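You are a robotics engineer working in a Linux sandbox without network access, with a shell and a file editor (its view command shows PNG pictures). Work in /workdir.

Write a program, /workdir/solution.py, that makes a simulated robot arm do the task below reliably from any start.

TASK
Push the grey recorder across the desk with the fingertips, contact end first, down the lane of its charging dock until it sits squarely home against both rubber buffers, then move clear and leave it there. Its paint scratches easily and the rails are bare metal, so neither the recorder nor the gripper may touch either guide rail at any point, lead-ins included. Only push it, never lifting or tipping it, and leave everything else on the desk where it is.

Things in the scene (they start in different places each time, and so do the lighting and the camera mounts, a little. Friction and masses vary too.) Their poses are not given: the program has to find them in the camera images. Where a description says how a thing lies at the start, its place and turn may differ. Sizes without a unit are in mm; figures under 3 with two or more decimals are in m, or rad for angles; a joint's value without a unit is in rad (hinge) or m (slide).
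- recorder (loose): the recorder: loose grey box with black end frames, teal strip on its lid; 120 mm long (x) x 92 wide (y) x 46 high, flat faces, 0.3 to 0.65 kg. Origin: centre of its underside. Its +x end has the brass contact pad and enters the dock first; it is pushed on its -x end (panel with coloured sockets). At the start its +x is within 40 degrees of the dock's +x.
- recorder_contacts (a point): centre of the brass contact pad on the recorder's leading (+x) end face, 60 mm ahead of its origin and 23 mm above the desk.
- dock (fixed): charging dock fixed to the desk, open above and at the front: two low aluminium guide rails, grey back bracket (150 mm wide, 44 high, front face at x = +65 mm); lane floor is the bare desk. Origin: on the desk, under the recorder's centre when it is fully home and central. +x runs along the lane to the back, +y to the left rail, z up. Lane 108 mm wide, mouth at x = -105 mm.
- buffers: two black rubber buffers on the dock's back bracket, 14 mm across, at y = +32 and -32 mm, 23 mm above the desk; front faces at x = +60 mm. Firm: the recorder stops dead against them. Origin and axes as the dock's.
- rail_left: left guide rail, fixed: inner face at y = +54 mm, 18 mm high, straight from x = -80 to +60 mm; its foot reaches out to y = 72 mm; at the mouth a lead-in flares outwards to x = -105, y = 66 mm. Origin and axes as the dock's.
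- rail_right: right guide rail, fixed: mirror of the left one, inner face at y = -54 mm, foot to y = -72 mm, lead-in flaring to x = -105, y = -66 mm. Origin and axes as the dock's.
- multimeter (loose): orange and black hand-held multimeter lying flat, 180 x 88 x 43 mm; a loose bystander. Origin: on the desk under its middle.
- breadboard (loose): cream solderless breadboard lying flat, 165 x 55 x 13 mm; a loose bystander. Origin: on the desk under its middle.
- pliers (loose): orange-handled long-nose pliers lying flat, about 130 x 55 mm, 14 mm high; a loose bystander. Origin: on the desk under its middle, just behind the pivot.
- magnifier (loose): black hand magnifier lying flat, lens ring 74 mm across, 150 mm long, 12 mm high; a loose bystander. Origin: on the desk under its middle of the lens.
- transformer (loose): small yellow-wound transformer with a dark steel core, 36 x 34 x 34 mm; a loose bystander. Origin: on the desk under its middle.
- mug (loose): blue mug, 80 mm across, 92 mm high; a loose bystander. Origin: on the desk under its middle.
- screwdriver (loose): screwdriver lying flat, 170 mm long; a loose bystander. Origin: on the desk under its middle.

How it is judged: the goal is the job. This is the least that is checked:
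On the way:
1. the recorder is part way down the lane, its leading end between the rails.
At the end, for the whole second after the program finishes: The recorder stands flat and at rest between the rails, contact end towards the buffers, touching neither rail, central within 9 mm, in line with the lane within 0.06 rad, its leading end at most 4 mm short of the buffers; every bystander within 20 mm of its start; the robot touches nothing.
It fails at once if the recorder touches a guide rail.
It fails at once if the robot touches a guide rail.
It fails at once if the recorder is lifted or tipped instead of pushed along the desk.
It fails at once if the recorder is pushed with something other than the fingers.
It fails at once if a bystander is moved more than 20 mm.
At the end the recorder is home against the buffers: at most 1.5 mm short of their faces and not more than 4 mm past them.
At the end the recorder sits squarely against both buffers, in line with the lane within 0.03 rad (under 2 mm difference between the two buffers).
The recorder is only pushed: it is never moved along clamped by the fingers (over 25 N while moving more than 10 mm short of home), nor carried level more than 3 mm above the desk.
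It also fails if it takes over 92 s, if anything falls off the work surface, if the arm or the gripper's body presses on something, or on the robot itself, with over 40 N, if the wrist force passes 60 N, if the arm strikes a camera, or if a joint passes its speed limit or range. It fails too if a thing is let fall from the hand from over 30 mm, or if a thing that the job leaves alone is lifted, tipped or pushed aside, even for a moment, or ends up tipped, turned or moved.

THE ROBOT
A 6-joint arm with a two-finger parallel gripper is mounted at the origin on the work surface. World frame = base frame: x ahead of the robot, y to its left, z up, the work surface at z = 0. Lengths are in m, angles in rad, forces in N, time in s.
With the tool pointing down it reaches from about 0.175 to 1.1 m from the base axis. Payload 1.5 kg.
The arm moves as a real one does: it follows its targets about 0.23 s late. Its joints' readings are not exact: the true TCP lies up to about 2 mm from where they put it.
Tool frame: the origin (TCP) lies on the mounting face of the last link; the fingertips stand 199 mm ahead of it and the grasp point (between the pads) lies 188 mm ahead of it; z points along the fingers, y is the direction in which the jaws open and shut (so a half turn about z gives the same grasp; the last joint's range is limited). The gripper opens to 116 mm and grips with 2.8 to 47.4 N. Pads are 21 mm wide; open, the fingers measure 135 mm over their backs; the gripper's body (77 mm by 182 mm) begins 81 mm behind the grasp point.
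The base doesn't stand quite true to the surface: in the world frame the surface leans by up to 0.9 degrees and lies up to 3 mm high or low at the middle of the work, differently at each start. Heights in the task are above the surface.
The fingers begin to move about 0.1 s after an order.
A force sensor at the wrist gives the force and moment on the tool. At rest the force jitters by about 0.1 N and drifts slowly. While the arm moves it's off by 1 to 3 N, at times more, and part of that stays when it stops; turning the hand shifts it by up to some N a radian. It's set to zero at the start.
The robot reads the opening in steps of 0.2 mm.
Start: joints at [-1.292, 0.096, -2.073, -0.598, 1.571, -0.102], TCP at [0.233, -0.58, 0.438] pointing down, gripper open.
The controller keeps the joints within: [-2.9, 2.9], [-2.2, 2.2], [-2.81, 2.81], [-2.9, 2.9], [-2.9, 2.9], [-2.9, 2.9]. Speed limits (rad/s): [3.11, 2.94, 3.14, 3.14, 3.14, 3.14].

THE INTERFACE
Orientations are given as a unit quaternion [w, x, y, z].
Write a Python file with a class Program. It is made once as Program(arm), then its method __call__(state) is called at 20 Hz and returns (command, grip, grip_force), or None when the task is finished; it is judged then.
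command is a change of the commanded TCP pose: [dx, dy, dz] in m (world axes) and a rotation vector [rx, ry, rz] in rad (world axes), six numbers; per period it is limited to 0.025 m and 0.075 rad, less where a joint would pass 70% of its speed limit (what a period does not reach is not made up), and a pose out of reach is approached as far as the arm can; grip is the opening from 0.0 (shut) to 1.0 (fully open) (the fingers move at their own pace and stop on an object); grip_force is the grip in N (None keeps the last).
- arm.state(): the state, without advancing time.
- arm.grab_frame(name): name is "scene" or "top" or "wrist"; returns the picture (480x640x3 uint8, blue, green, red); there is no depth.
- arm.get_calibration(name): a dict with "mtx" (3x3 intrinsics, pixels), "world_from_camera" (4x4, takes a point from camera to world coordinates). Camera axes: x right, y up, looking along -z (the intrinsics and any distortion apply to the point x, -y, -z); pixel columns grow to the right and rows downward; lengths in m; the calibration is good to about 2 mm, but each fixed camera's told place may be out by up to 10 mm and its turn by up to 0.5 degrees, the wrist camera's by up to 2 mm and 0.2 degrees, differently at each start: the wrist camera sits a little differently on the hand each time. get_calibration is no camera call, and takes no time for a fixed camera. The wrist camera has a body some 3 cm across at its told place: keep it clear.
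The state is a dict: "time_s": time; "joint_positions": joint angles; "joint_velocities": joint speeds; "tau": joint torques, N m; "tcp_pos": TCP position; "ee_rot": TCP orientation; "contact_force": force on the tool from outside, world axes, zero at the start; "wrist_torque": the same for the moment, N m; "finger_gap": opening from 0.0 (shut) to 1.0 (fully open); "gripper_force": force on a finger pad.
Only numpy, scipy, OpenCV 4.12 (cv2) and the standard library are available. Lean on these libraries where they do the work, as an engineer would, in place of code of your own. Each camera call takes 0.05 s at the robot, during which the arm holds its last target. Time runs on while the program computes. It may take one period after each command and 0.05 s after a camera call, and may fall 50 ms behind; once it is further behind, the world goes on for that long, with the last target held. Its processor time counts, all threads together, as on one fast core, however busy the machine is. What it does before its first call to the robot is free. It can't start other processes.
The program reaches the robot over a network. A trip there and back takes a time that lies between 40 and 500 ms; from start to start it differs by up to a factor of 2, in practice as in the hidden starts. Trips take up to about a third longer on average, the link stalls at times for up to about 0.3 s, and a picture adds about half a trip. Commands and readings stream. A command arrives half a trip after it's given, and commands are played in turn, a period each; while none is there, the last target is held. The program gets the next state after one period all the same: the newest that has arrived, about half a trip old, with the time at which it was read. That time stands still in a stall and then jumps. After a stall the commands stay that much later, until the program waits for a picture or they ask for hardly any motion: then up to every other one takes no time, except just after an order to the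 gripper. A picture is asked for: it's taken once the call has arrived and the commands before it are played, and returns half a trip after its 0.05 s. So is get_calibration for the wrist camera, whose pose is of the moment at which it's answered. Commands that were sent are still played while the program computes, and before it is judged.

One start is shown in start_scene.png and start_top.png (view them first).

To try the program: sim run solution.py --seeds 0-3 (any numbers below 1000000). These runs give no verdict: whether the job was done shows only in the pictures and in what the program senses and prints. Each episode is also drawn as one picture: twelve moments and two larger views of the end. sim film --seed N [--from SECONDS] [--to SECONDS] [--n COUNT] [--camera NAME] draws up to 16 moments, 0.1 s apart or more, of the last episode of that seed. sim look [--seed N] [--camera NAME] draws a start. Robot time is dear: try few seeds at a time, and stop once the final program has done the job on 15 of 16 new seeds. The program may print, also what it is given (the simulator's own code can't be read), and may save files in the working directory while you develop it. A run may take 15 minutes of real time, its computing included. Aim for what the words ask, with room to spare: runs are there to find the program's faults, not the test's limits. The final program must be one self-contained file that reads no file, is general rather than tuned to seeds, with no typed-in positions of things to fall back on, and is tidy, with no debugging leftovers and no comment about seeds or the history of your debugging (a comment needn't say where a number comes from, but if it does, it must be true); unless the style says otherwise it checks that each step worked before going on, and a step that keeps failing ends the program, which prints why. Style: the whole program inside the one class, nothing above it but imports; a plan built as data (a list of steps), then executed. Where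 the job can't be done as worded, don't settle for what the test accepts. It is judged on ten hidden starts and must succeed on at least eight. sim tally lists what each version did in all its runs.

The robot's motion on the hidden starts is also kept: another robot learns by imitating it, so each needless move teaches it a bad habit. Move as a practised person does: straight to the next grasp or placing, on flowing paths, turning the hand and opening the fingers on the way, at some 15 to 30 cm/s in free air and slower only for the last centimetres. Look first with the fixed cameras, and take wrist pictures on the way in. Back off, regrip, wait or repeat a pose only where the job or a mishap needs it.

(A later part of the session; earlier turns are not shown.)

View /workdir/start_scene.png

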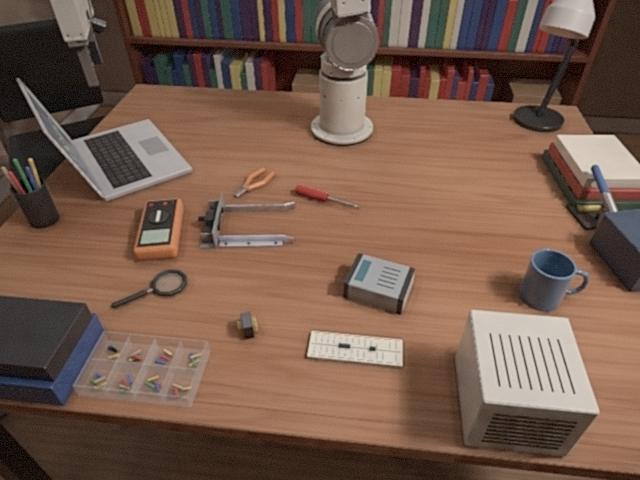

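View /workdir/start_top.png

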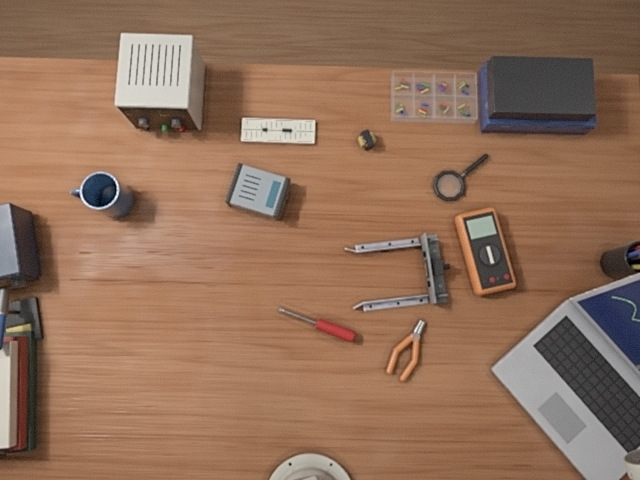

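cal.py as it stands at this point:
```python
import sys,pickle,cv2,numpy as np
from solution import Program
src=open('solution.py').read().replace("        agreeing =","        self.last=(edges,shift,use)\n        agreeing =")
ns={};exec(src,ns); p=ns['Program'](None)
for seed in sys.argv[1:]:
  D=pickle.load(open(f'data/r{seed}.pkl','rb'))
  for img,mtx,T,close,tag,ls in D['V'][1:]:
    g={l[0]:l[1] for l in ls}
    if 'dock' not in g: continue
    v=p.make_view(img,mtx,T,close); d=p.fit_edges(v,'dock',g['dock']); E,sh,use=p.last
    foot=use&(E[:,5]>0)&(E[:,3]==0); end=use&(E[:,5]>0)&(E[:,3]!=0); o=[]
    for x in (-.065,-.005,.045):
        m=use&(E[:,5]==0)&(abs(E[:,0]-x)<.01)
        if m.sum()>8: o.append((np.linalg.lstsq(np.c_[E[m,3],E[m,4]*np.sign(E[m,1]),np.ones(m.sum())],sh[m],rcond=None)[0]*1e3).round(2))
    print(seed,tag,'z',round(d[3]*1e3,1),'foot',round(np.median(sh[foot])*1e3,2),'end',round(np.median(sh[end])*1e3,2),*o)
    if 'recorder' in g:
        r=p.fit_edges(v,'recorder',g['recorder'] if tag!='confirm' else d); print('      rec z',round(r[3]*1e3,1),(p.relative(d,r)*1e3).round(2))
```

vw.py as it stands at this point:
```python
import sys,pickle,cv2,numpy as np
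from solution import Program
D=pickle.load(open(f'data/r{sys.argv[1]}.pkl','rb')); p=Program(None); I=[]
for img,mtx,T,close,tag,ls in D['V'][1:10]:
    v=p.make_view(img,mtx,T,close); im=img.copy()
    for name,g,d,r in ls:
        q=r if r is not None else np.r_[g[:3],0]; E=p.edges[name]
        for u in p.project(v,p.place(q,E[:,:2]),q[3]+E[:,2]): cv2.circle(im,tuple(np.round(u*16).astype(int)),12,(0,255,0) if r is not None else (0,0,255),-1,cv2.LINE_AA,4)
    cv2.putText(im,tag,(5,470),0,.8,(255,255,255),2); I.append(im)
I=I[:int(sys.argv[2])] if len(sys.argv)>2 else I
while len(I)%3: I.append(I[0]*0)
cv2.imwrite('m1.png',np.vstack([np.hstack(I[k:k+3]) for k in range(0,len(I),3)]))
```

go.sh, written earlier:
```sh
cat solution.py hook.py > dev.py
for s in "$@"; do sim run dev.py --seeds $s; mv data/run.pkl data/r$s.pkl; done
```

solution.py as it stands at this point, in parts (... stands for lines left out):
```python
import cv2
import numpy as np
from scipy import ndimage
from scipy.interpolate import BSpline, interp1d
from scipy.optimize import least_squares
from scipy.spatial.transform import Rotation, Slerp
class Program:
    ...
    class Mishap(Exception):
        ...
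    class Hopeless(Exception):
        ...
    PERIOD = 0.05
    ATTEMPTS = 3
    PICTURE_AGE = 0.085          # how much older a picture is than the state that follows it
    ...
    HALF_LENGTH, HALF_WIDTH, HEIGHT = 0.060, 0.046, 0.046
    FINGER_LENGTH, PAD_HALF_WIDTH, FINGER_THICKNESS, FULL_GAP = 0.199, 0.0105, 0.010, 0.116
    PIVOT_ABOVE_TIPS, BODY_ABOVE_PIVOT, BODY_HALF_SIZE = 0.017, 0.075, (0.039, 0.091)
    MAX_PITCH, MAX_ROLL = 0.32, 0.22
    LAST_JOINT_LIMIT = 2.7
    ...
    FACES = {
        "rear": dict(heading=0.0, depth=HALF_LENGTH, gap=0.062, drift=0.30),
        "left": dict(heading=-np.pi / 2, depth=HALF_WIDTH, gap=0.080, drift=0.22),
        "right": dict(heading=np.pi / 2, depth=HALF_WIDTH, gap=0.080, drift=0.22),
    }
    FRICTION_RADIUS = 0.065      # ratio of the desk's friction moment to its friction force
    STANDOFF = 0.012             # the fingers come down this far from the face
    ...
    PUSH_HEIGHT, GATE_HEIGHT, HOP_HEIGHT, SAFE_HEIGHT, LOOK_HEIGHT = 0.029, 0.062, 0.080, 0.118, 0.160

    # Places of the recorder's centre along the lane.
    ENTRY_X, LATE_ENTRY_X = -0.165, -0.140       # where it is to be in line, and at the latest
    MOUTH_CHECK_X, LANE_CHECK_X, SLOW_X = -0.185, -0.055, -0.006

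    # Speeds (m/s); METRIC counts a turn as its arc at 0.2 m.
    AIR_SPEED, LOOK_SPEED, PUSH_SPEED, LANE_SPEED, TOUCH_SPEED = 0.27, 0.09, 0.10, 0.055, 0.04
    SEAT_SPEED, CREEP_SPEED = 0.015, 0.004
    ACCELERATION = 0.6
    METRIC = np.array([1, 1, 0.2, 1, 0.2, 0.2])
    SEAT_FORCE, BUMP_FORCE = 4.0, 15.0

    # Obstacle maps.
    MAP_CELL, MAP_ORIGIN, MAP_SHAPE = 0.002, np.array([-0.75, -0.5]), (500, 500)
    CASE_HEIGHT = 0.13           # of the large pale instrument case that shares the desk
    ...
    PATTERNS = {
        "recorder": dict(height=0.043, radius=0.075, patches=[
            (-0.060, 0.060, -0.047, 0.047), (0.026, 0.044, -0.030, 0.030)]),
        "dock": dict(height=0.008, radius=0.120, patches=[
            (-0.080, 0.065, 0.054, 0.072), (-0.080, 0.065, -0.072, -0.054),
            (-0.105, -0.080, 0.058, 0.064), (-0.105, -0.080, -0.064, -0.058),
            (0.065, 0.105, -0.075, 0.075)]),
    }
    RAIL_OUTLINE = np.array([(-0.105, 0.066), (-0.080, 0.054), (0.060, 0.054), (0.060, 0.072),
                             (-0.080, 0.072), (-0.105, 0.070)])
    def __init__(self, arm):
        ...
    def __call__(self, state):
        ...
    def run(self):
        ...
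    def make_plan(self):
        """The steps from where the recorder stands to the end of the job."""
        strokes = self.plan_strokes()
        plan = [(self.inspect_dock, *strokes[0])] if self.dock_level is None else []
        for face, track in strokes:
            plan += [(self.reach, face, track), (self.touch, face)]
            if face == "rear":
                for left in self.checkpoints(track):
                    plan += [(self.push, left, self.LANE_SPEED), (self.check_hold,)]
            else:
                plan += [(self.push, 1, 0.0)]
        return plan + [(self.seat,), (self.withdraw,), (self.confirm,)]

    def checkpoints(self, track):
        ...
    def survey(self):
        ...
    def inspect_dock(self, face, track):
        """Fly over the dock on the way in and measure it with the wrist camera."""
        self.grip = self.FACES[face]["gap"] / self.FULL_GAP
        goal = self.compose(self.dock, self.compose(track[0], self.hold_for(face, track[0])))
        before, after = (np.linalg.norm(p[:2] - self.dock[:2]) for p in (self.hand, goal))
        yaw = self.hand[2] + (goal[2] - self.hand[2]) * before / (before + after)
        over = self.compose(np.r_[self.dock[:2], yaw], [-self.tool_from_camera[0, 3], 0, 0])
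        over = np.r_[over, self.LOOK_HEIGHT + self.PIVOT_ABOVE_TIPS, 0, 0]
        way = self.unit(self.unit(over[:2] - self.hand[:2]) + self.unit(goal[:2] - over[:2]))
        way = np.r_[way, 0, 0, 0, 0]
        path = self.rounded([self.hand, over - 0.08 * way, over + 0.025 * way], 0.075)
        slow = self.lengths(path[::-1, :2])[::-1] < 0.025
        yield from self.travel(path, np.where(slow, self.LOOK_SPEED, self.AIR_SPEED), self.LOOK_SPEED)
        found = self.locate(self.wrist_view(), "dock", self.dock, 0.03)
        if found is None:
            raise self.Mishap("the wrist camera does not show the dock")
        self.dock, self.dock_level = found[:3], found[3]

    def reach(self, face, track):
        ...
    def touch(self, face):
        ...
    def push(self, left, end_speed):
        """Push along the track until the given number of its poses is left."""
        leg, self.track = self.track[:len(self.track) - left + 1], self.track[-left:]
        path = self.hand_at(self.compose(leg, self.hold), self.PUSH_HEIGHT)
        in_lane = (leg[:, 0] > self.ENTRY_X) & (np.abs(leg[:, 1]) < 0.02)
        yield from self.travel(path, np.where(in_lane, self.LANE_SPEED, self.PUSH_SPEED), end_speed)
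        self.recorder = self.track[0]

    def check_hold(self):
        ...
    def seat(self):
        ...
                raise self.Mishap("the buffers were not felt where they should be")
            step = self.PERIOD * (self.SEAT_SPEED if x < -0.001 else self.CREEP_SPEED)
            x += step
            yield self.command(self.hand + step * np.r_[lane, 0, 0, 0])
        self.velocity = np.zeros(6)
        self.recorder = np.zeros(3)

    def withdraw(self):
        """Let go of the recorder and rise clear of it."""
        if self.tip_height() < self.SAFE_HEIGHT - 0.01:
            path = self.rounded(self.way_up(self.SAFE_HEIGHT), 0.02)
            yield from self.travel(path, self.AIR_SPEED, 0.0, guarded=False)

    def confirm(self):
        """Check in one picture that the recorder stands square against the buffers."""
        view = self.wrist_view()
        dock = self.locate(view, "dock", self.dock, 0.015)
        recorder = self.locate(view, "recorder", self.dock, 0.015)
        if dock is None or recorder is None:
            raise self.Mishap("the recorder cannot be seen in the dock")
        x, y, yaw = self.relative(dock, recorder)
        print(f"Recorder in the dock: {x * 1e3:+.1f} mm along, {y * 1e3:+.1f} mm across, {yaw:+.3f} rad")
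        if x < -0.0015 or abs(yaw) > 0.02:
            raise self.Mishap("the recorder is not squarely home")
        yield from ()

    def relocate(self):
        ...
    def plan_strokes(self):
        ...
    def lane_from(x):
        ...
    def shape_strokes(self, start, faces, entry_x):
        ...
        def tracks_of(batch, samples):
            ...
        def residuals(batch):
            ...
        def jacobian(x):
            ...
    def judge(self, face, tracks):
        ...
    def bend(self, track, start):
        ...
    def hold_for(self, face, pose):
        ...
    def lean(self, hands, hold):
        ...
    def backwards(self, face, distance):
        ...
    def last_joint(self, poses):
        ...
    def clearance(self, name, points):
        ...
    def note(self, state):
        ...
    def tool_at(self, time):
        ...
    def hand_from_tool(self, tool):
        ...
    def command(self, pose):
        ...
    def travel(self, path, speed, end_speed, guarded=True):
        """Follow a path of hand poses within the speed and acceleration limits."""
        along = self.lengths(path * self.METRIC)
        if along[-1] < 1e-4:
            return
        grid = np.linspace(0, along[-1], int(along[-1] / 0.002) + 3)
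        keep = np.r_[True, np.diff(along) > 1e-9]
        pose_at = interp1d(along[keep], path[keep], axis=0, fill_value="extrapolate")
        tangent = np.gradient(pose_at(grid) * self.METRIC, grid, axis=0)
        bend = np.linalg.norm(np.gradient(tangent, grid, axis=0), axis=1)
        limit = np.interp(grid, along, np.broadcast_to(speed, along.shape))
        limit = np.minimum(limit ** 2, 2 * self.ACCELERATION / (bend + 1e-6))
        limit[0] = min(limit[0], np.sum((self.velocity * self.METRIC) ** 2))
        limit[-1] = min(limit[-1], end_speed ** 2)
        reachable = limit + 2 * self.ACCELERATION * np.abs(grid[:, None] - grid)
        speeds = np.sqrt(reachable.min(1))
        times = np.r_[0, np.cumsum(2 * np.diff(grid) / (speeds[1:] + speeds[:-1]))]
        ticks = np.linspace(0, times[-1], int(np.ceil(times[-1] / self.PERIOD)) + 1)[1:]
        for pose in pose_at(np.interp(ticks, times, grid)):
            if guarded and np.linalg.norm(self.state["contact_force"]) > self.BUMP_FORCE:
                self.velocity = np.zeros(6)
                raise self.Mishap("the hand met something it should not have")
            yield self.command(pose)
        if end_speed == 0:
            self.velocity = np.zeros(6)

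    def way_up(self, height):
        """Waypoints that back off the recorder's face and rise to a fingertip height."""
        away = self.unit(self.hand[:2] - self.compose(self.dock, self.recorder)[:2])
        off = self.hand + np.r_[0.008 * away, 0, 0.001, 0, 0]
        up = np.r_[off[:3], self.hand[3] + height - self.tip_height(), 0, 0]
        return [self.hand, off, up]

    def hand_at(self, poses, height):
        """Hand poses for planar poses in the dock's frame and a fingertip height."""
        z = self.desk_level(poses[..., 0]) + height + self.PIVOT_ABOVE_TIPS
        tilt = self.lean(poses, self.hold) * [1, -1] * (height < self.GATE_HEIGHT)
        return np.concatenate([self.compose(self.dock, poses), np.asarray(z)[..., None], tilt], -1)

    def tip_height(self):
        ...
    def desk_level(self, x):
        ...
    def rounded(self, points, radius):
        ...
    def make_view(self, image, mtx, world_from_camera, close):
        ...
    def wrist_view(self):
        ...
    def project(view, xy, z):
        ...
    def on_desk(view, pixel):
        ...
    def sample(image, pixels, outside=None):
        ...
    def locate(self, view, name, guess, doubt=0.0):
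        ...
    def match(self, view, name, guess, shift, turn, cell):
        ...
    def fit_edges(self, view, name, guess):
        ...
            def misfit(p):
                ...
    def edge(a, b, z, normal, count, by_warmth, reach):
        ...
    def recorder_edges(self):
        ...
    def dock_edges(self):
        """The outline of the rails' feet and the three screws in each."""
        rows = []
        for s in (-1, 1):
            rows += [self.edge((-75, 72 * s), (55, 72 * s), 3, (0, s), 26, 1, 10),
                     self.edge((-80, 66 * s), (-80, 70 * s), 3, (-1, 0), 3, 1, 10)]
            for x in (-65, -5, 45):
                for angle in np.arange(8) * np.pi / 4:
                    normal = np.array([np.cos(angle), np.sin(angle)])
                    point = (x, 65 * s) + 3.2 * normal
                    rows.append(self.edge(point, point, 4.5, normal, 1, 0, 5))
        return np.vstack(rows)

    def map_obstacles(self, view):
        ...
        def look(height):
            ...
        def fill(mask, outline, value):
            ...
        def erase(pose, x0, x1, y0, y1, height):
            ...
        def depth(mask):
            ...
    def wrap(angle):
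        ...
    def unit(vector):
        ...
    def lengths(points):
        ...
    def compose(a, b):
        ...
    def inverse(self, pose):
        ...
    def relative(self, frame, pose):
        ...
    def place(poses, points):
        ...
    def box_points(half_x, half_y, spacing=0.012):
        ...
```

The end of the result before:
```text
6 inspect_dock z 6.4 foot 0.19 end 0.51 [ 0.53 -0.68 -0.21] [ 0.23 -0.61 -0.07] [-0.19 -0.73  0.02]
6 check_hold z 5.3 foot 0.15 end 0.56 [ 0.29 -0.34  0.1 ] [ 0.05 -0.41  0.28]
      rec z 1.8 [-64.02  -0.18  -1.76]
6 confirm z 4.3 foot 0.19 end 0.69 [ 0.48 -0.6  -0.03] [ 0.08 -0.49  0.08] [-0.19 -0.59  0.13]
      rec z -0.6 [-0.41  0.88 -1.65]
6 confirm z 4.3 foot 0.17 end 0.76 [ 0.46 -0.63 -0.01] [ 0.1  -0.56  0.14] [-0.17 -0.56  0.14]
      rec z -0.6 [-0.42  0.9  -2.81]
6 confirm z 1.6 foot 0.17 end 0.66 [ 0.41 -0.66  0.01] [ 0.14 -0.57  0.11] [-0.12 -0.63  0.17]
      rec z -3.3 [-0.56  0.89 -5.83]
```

```bash
cd /workdir; cat > ed.py <<'E'
s=open('solution.py').read()
def rep(a,b,n=1):
    global s
    assert s.count(a)==n,(a,s.count(a)); s=s.replace(a,b)
def between(a,b,new):
    global s
    i=s.index(a); j=s.index(b,i); s=s[:i]+new+s[j:]
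def save(): open('solution.py','w').write(s)
E
python3 - <<'E'
exec(open('ed.py').read())
rep("(-75, 72 * s), (55, 72 * s), 3,","(-75, 72.6 * s), (55, 72.6 * s), 4,")
rep("(-80, 66 * s), (-80, 70 * s), 3,","(-80.8, 66 * s), (-80.8, 70 * s), 4,")
rep("(x, 65 * s) + 3.2","(x, 64.8 * s) + 3.3"); rep("point, point, 4.5,","point, point, 5,")
rep('''        dock = self.locate(view, "dock", self.dock, 0.015)
        recorder = self.locate(view, "recorder", self.dock, 0.015)
''','''        dock, recorder = (self.locate(view, name, self.dock) for name in ("dock", "recorder"))
''')
rep("        x, y, yaw = self.relative(dock, recorder)\n","        self.dock = dock[:3]\n        x, y, yaw = self.recorder = self.relative(dock, recorder)\n")
rep("0.27, 0.09, 0.10, 0.055, 0.04","0.27, 0.09, 0.11, 0.065, 0.04")
rep("[-self.tool_from_camera[0, 3], 0, 0]","[0.01 - self.tool_from_camera[0, 3], 0, 0]")
between("    def way_up","    def hand_at",'''    def let_go(self):
        """Back off the face, level, so that the fingers do not drag the recorder up as they rise."""
        centre = self.compose(self.dock, self.recorder)
        ahead = self.compose([0, 0, self.hand[2]], [np.sign(self.relative(self.hand, centre)[0]), 0, 0])
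        off = self.hand - np.r_[ahead[:2], 0, 0, 0, 0] * self.STANDOFF
        yield from self.travel(np.array([self.hand, off]), self.TOUCH_SPEED, self.TOUCH_SPEED, guarded=False)

    def way_up(self, height):
        """Waypoints that carry on the present motion a little and rise to a fingertip height."""
        turn = self.hand + 0.1 * self.velocity
        return [self.hand, turn, np.r_[turn[:3], self.hand[3] + height - self.tip_height(), 0, 0]]

''')
rep("plan += [(self.push, 1, 0.0)]","plan += [(self.push, 1, 0.0), (self.let_go,)]")
rep("[(self.seat,), (self.withdraw,), (self.confirm,)]","[(self.seat,), (self.let_go,), (self.rise,), (self.confirm,)]")
between("    def withdraw","    def confirm",'''    def rise(self):
        """Lift the fingers clear of everything."""
        path = self.rounded(self.way_up(self.SAFE_HEIGHT), 0.02)
        yield from self.travel(path, self.AIR_SPEED, 0.0, guarded=False)

    def withdraw(self):
        """Get clear after a mishap."""
        if self.tip_height() < self.HEIGHT:
            self.velocity = np.zeros(6)
            yield from self.let_go()
        if self.tip_height() < self.SAFE_HEIGHT - 0.01:
            yield from self.rise()

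''')
# move let_go among the steps
i=s.index("    def let_go"); j=s.index("    def way_up"); blk=s[i:j]; s=s[:i]+s[j:]
rep("    def rise(self)",blk+"    def rise(self)")
save()
E
python3 cal.py 6; bash go.sh 3 13 0
```

```text
6 inspect_dock z 3.3 foot 0.04 end 0.3 [-0.23 -0.3  -0.05] [ 0.1  -0.1  -0.05] [ 0.02 -0.32  0.14]
6 check_hold z 3.0 foot -0.02 end 0.1 [0.08 0.32 0.06] [0.15 0.19 0.31]
      rec z 1.8 [-64.21  -0.21  -0.99]
6 confirm z 1.8 foot -0.01 end 0.43 [-0.05  0.03 -0.06] [0.01 0.03 0.09] [ 0.13 -0.08  0.15]
      rec z -0.6 [-0.43  0.9  -1.5 ]
6 confirm z 1.8 foot -0.03 end 0.53 [-0.03 -0.03 -0.  ] [ 0.03 -0.01  0.13] [ 0.09 -0.02  0.14]
      rec z -0.6 [-0.45  0.9  -2.64]
6 confirm z -1.0 foot -0.01 end 0.41 [-0.11 -0.08 -0.01] [0.08 0.02 0.09] [ 0.15 -0.08  0.18]
      rec z -3.3 [-0.58  0.89 -5.93]
seed 3: ran (15.87 s, 0.4 s of it while the program computed)
  peaks (forces smoothed over 0.04 s; joint_speed as a share of its limit): {'wrist_N': 11.32, 'joint_speed': 0.45}
  printed:
    start [-199.  127.  -16.] ['left', 'rear']
      3.23 inspect_dock dock (array([-4.7, -1.4,  8.4]), -4.5) 
      4.8 reach recorder (array([ 1.3, -1.5, -4.1]), -3.4) 
      8.72 reach recorder (array([-1. ,  5.3, 10.5]), -5.8) 
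      9.65 check_hold recorder (array([ 1.1,  0.3, -2. ]), -5.1) [71.6  0.3 -2. ]
      11.72 check_hold recorder (array([ 0. ,  1.2, -2.6]), -5.8) [71.6  1.5 -4.6]
      11.72 check_hold dock (array([-0.5,  0.7,  0. ]), -5.1) 
      seat t 13.325 cmd x [1.1 0.  0. ]
      14.55 confirm dock (array([ 0.6,  0.1, -0.2]), -6.6) 
      14.55 confirm recorder (array([0.1, 0.7, 0.4]), -8.4) 
    Recorder in the dock: -0.5 mm along, +0.6 mm across, +0.001 rad
    The recorder is home.
seed 3 drawn, picture: /workdir/pics/film_29_3.png
1 run
seed 13: ran (17.69 s, 0.4 s of it while the program computed)
  peaks (forces smoothed over 0.04 s; joint_speed as a share of its limit): {'wrist_N': 7.4, 'joint_speed': 0.43}
  printed:
    start [-277. -221.   -2.] ['right', 'rear']
      3.71 inspect_dock dock (array([10.9, -8.2,  4. ]), -1.5) 
      5.48 reach recorder (array([-0.9,  3.6,  3.1]), 0.4) 
      10.1 reach recorder (array([-0.1, -2.8, 17.1]), -2.8) 
      11.47 check_hold recorder (array([ 1. , -2.7,  0.8]), -2.7) [71.5 -2.7  0.8]
      13.55 check_hold recorder (array([-0. , -0.6, -2.1]), -3.1) [71.5 -3.3 -1.3]
      13.55 check_hold dock (array([-3. , -1.8,  0.2]), -2.0) 
      seat t 15.15 cmd x [ 1.3 -0.   0. ]
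      16.37 confirm dock (array([ 0.7, -0.3, -0.2]), -4.8) 
      16.37 confirm recorder (array([0.2, 0.1, 1.4]), -6.9) 
    Recorder in the dock: -0.5 mm along, +0.4 mm across, +0.002 rad
    The recorder is home.
seed 13 drawn, picture: /workdir/pics/film_30_13.png
1 run
seed 0: ran (16.77 s, 0.31 s of it while the program computed)
  peaks (forces smoothed over 0.04 s; joint_speed as a share of its limit): {'wrist_N': 11.07, 'joint_speed': 0.2}
  printed:
    start [-384.  160.   17.] ['rear']
      2.93 inspect_dock dock (array([ 3.5, -5. , 13.7]), 1.0) 
      4.94 reach recorder (array([ 4.3, -1.1,  1.1]), 2.1) 
      7.62 check_hold recorder (array([-0.1, -1.2, -1.1]), -0.1) [70.4 -1.2 -1.1]
      8.73 check_hold recorder (array([0. , 0.9, 1.7]), -0.1) [70.5 -0.3  0.6]
      10.41 check_hold recorder (array([-0.1, -0.2, -3.5]), -0.5) [70.4 -0.5 -2.9]
      12.68 check_hold recorder (array([ 0. , -0. ,  1.3]), -1.4) [70.4 -0.5 -1.6]
      12.68 check_hold dock (array([-0.7, -0.4, -0.7]), -0.1) 
      seat t 14.2333 cmd x [ 0.9 -0.   0. ]
      15.45 confirm dock (array([ 0. , -0.4,  0.7]), -1.9) 
      15.45 confirm recorder (array([0. , 0.4, 0.2]), -4.7) 
    Recorder in the dock: +0.0 mm along, +0.8 mm across, -0.001 rad
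    The recorder is home.
seed 0 drawn, picture: /workdir/pics/film_31_0.png
1 run
```

View /workdir/pics/film_29_3.png

```bash
cd /workdir; cat > plot.py <<'E'
import sys,pickle,cv2,numpy as np
from scipy.spatial.transform import Rotation as R
rows=[]
for s in sys.argv[1:]:
    L=pickle.load(open(f'data/r{s}.pkl','rb'))['L']; im=np.full((330,1900,3),255,np.uint8)
    t=np.array([l[0]['time_s'] for l in L]); k=np.r_[True,np.diff(t)>0]; L=[l for l,a in zip(L,k) if a]; t=t[k]
    Q=R.from_quat([np.roll(l[0]['ee_rot'],-1) for l in L]); P=np.array([l[0]['tcp_pos'] for l in L])+Q.apply([0,0,.199]); F=np.array([l[0]['contact_force'] for l in L])
    v=np.r_[0,np.linalg.norm(np.diff(P,axis=0),axis=1)/np.diff(t)]; w=np.r_[0,(Q[1:]*Q[:-1].inv()).magnitude()/np.diff(t)]
    for y,c in ((v*1000,(255,0,0)),(P[:,2]*1000,(0,150,0)),(w*100,(200,0,200)),(np.linalg.norm(F[:,:2],axis=1)*15,(0,0,255)),(F[:,2]*15+150,(0,160,255))):
        cv2.polylines(im,[np.c_[t*100,320-y].astype(np.int32)],False,c,1,cv2.LINE_AA)
    for i in range(1,len(L)):
        if L[i][2]!=L[i-1][2]: cv2.line(im,(int(t[i]*100),0),(int(t[i]*100),330),(200,200,200)); cv2.putText(im,L[i][2],(int(t[i]*100),15+i%3*12),0,.4,(0,0,0))
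    rows.append(im)
cv2.imwrite('z.png',np.vstack(rows))
E
python3 plot.py 3 13 0; python3 vw.py 3
```

View /workdir/z.png

View /workdir/m1.png

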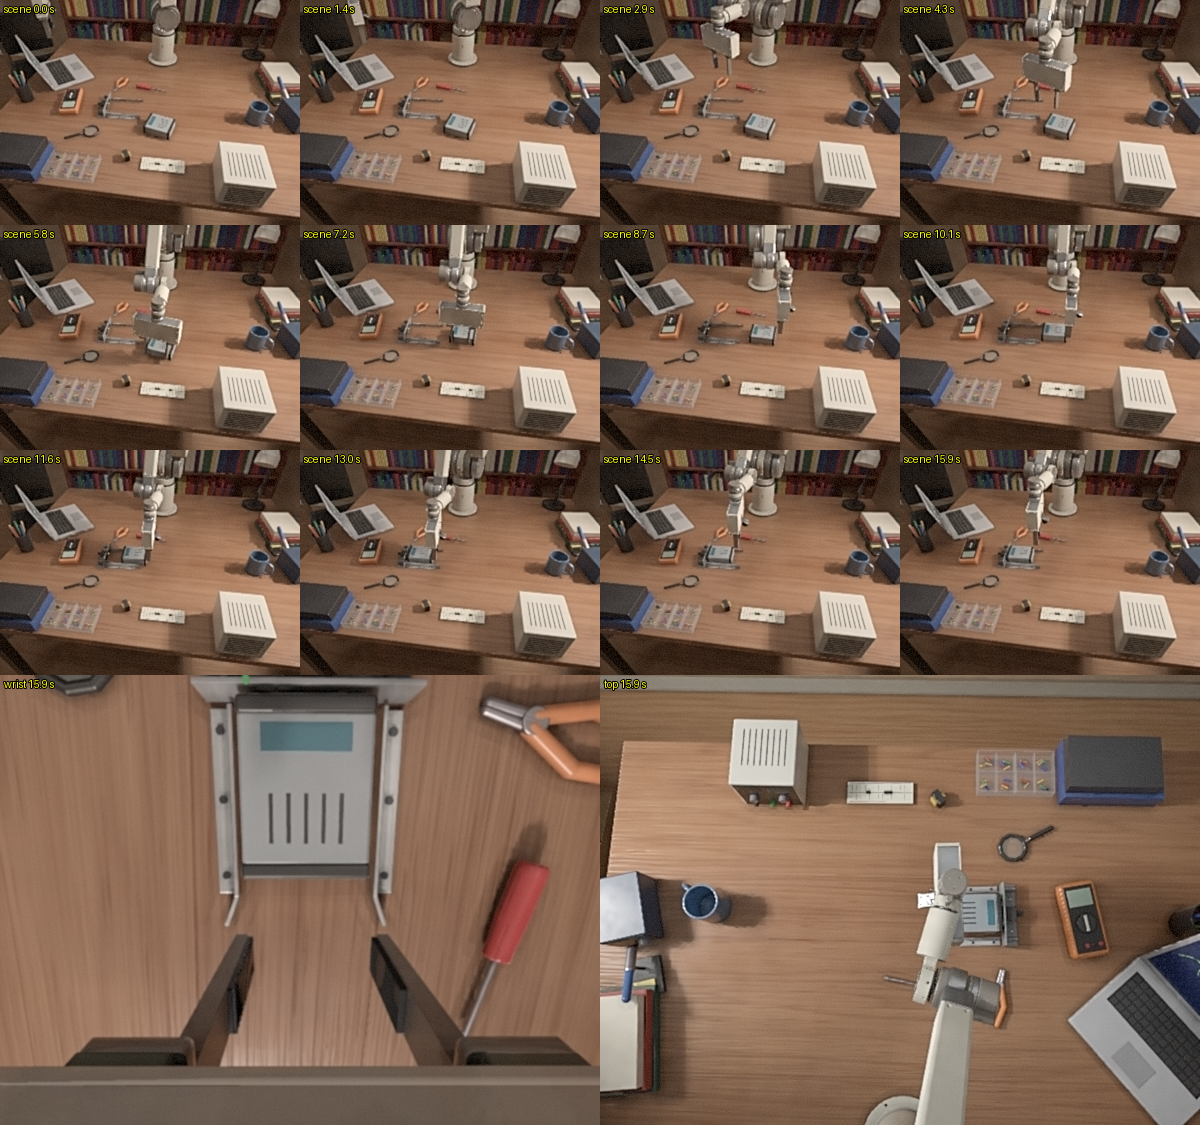

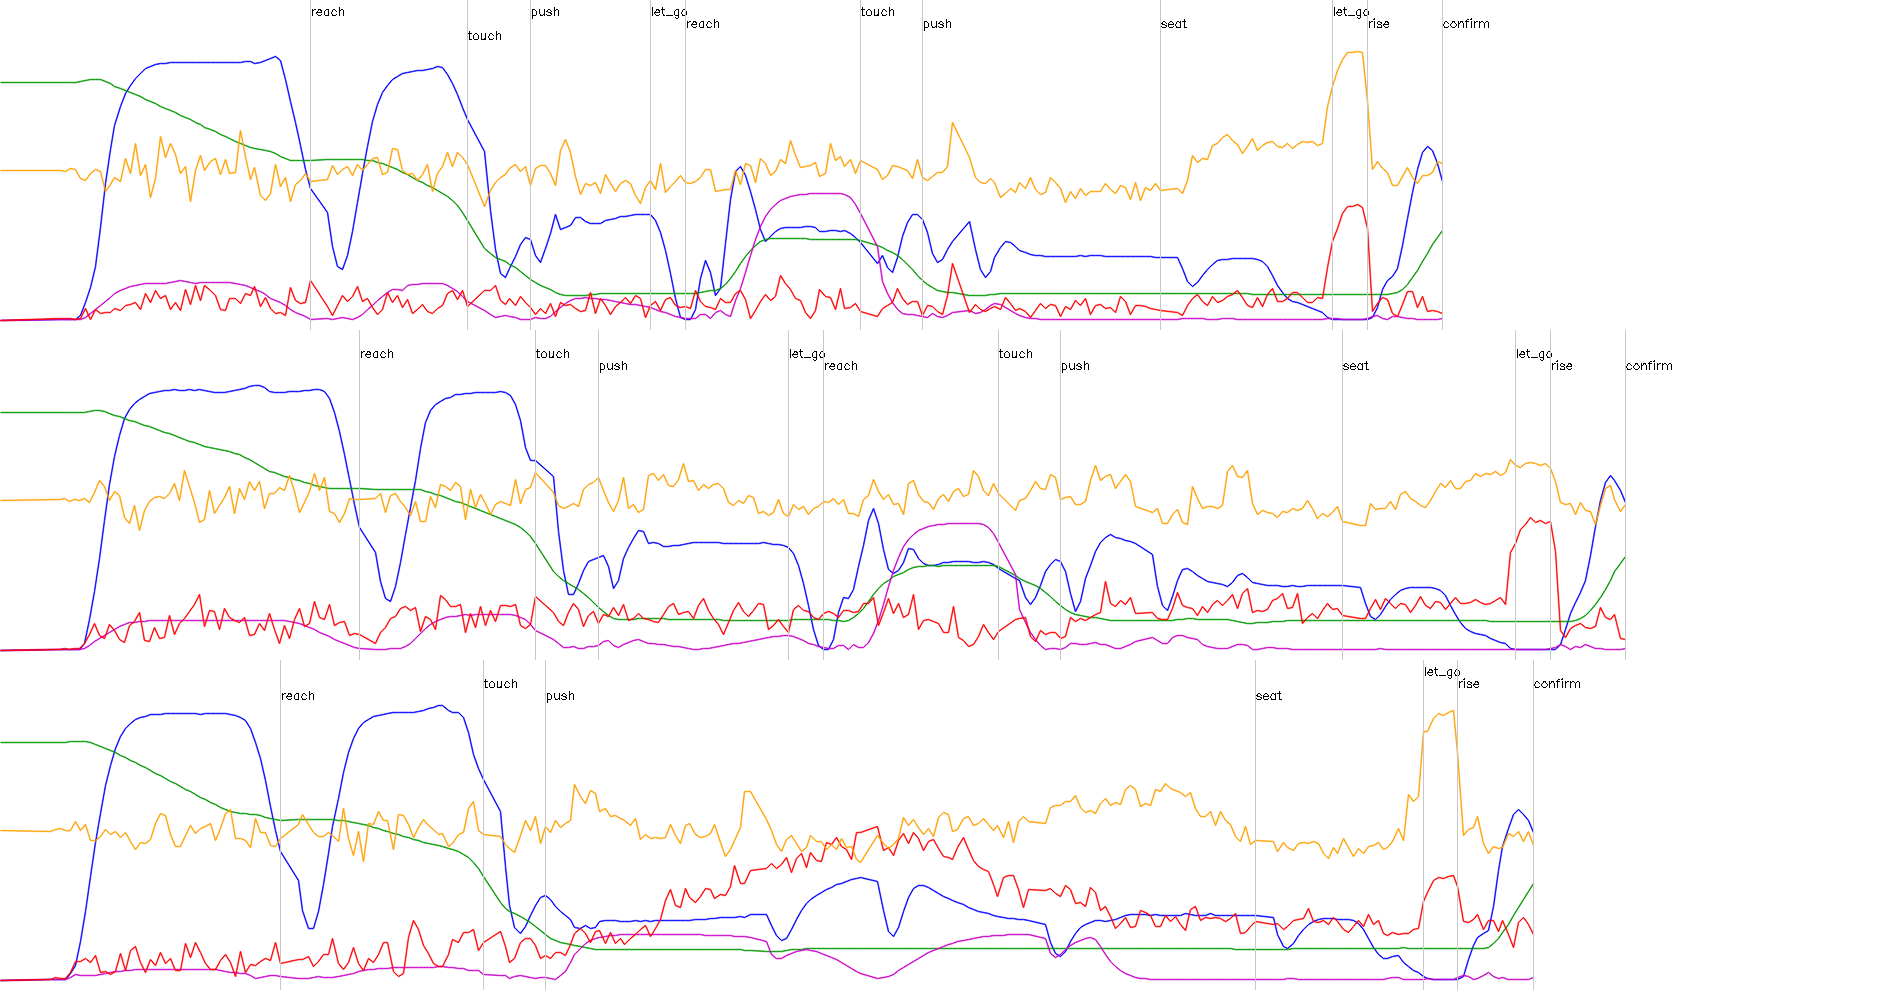

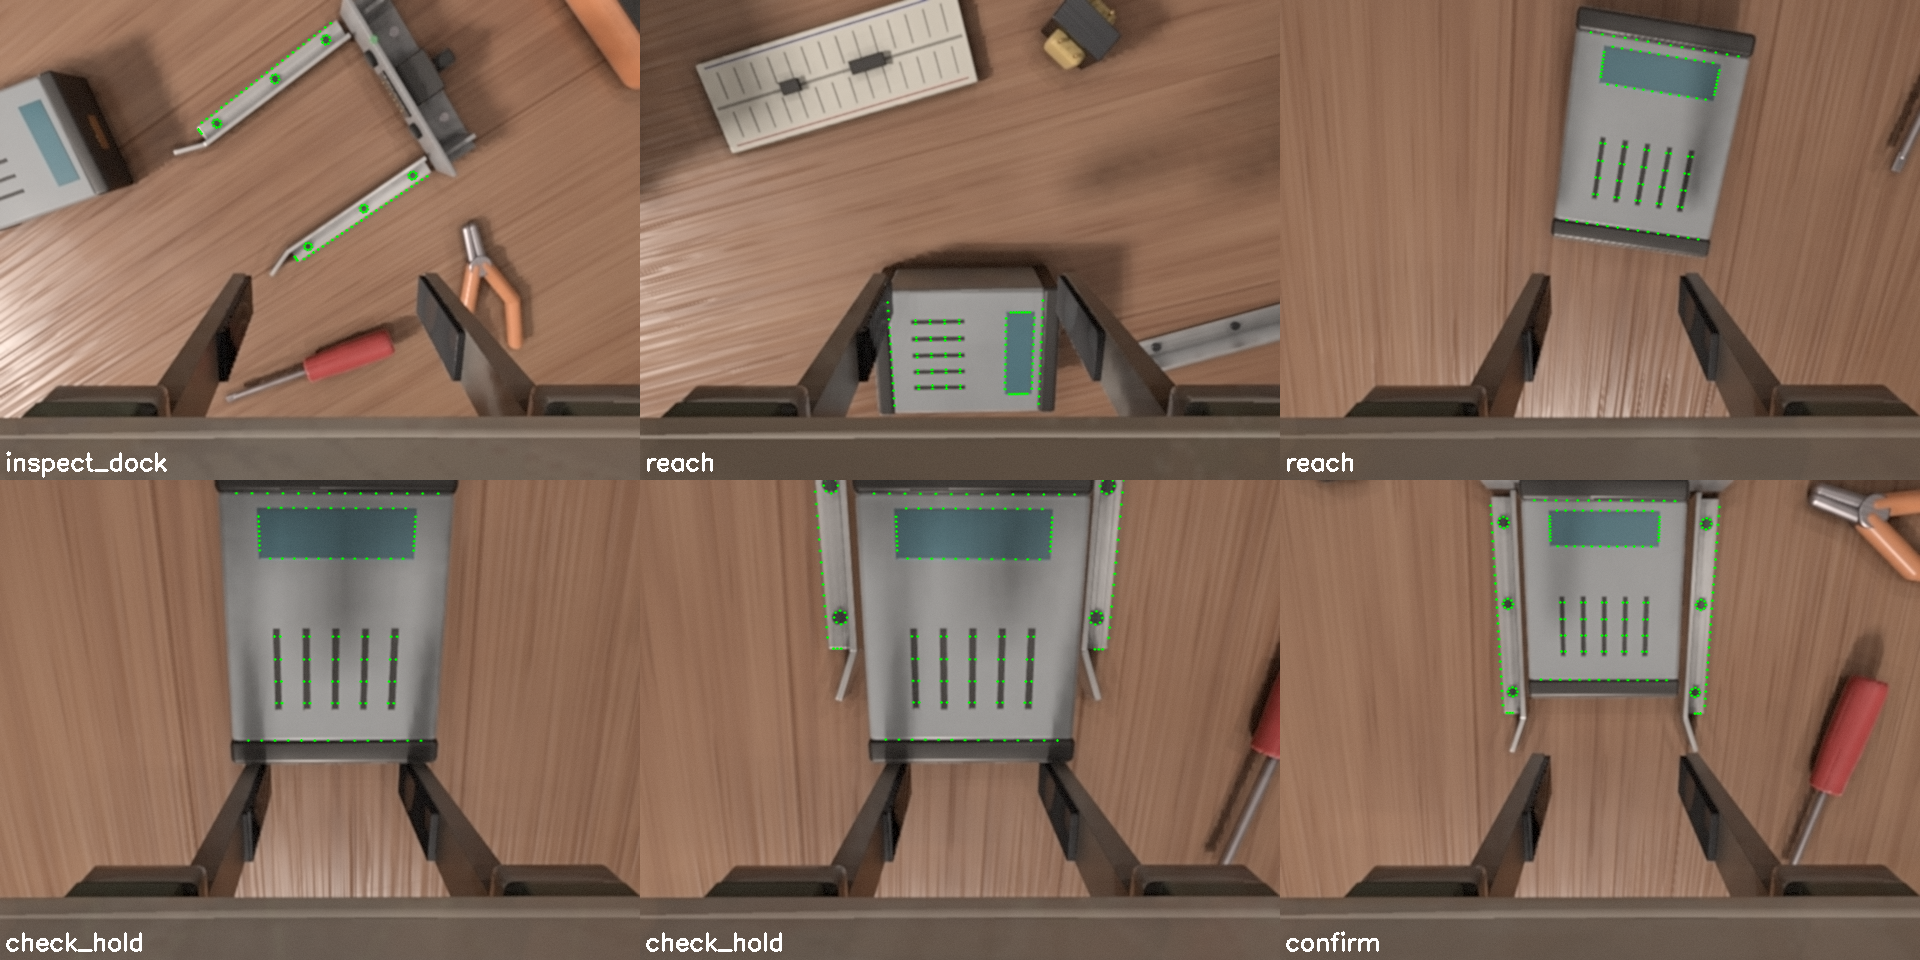

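```bash
cd /workdir; python3 - <<'E'
exec(open('ed.py').read())
rep('''            if guarded and np.linalg.norm(self.state["contact_force"]) > self.BUMP_FORCE:
''','''            jump = self.state["contact_force"] - self.history[0]["contact_force"]
            if guarded and np.linalg.norm(jump) > self.BUMP_FORCE:
''')
rep("4.0, 15.0","4.0, 14.0")
rep('''        yield from self.travel(path, np.where(in_lane, self.LANE_SPEED, self.PUSH_SPEED), end_speed)
''','''        speed = np.where(in_lane, self.LANE_SPEED, self.PUSH_SPEED)
        if end_speed == 0:                           # ease off, so that the lagging arm catches up
            speed = np.minimum(speed, 0.012 + 5 * self.lengths(leg[::-1, :2])[::-1])
        yield from self.travel(path, speed, end_speed)
''')
save()
E
bash go.sh 15 21 22 14; python3 plot.py 15 21 22 14
```

View /workdir/z.png

```text
seed 15: ran (19.5 s, 0.68 s of it while the program computed)
  peaks (forces smoothed over 0.04 s; joint_speed as a share of its limit): {'wrist_N': 6.91, 'joint_speed': 0.43}
  printed:
    start [-144. -246.    7.] ['right', 'rear']
      4.24 inspect_dock dock (array([2.5, 2.2, 7.8]), -3.6) 
      5.81 reach recorder (array([-1.2,  0.5, -1.8]), -4.6) 
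      11.03 reach recorder (array([4.4, 0.6, 0.3]), -4.3) 
      12.54 check_hold recorder (array([ 1.2,  5.4, -0.7]), -3.2) [71.7  5.4 -0.7]
      15.32 check_hold recorder (array([-0. , -2.7, -0.7]), -4.3) [71.7  2.7 -1.5]
      15.32 check_hold dock (array([ 4.7,  1.1, -1.4]), -3.8) 
      seat t 16.9667 cmd x [1.1 0.  0. ]
      18.18 confirm dock (array([-0.8, -0.2,  0.8]), -4.2) 
      18.18 confirm recorder (array([-0.7,  0. ,  2.4]), -6.7) 
    Recorder in the dock: +0.1 mm along, +0.2 mm across, +0.002 rad
    The recorder is home.
seed 15 drawn, picture: /workdir/pics/film_32_15.png
1 run
seed 21: ran (21.97 s, 0.42 s of it while the program computed)
  peaks (forces smoothed over 0.04 s; joint_speed as a share of its limit): {'wrist_N': 7.34, 'joint_speed': 0.44}
  printed:
    start [-304.   70.   -2.] ['rear']
      3.75 inspect_dock dock (array([14.8, -9.1, 10.8]), 0.4) 
      5.38 reach recorder (array([1.9, 3. , 2. ]), -3.8) 
      7.59 check_hold recorder None 
    Mishap: the recorder has left the fingertips
      8.82 check_hold recorder (array([0.7, 6.3, 2.5]), -6.3) [86.9  5.8  2.7]
    start [-237.   50.  -14.] ['left', 'rear']
      10.81 reach recorder (array([ -2.2,  -0.6, -12.1]), -2.2) 
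      14.53 reach recorder (array([-2. ,  3.1, 10.3]), -4.1) 
      15.66 check_hold recorder (array([ 1.8,  1.8, -0.4]), -2.8) [72.3  1.8 -0.4]
      17.73 check_hold recorder (array([-0. , -0. ,  0.3]), -1.2) [72.3  1.8 -0.1]
      17.73 check_hold dock (array([-3.5,  1.2, -0.3]), -0.4) 
      seat t 19.425 cmd x [ 1.7 -0.   0. ]
      20.65 confirm dock (array([ 1.4, -0.6,  0.2]), -2.2) 
      20.65 confirm recorder (array([ 0.3, -0.1, -0.2]), -3.5) 
    Recorder in the dock: -1.1 mm along, +0.5 mm across, -0.000 rad
    The recorder is home.
seed 21 drawn, picture: /workdir/pics/film_33_21.png
1 run
seed 22: ran (18.77 s, 0.4 s of it while the program computed)
  peaks (forces smoothed over 0.04 s; joint_speed as a share of its limit): {'wrist_N': 9.96, 'joint_speed': 0.45}
  printed:
    start [-305.  221.   10.] ['left', 'rear']
      3.32 inspect_dock dock (array([-1.3,  2.8, 14. ]), -2.7) 
      5.54 reach recorder (array([ 3.1,  0.7, -8.6]), -6.1) 
      11.17 reach recorder (array([-3.8,  3.2, 16.2]), -6.2) 
      12.64 check_hold recorder (array([ 0.4,  2.8, -1.6]), -5.1) [70.9  2.8 -1.6]
      14.72 check_hold recorder (array([-0.1,  0. , -0.5]), -4.2) [70.9  2.8 -2.1]
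      14.72 check_hold dock (array([-1.6,  0.5, -0. ]), -3.1) 
      seat t 16.2167 cmd x [ 0.9 -0.   0. ]
      17.44 confirm dock (array([0.9, 0.1, 0.7]), -4.5) 
      17.44 confirm recorder (array([0.1, 0.7, 2.3]), -6.4) 
    Recorder in the dock: -0.8 mm along, +0.6 mm across, +0.002 rad
    The recorder is home.
seed 22 drawn, picture: /workdir/pics/film_34_22.png
1 run
seed 14: ran (13.65 s, 0.31 s of it while the program computed)
  peaks (forces smoothed over 0.04 s; joint_speed as a share of its limit): {'wrist_N': 11.02, 'joint_speed': 0.18}
  printed:
    start [-332.   36.   15.] ['rear']
      3.41 inspect_dock dock (array([10.9, -1.3, -2. ]), -1.2) 
      5.12 reach recorder (array([1.7, 1.7, 0. ]), -3.5) 
      6.69 check_hold recorder (array([ 0.2,  1.7, -3. ]), -4.0) [70.7  1.7 -3. ]
      7.56 check_hold recorder (array([0. , 0.6, 2.8]), -3.6) [70.7  2.3 -0.2]
      9.62 check_hold recorder (array([-0. , -0.3, -1.3]), -3.0) [70.7  2.  -1.5]
      9.62 check_hold dock (array([-1.9,  0.2, -0.3]), -1.7) 
      seat t 11.125 cmd x [ 0.9 -0.   0. ]
      12.33 confirm dock (array([ 0.8,  0.5, -0.5]), -3.8) 
      12.33 confirm recorder (array([ 0.1,  0.6, -1. ]), -5.6) 
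    Recorder in the dock: -0.7 mm along, +0.2 mm across, -0.001 rad
    The recorder is home.
seed 14 drawn, picture: /workdir/pics/film_35_14.png
1 run
```

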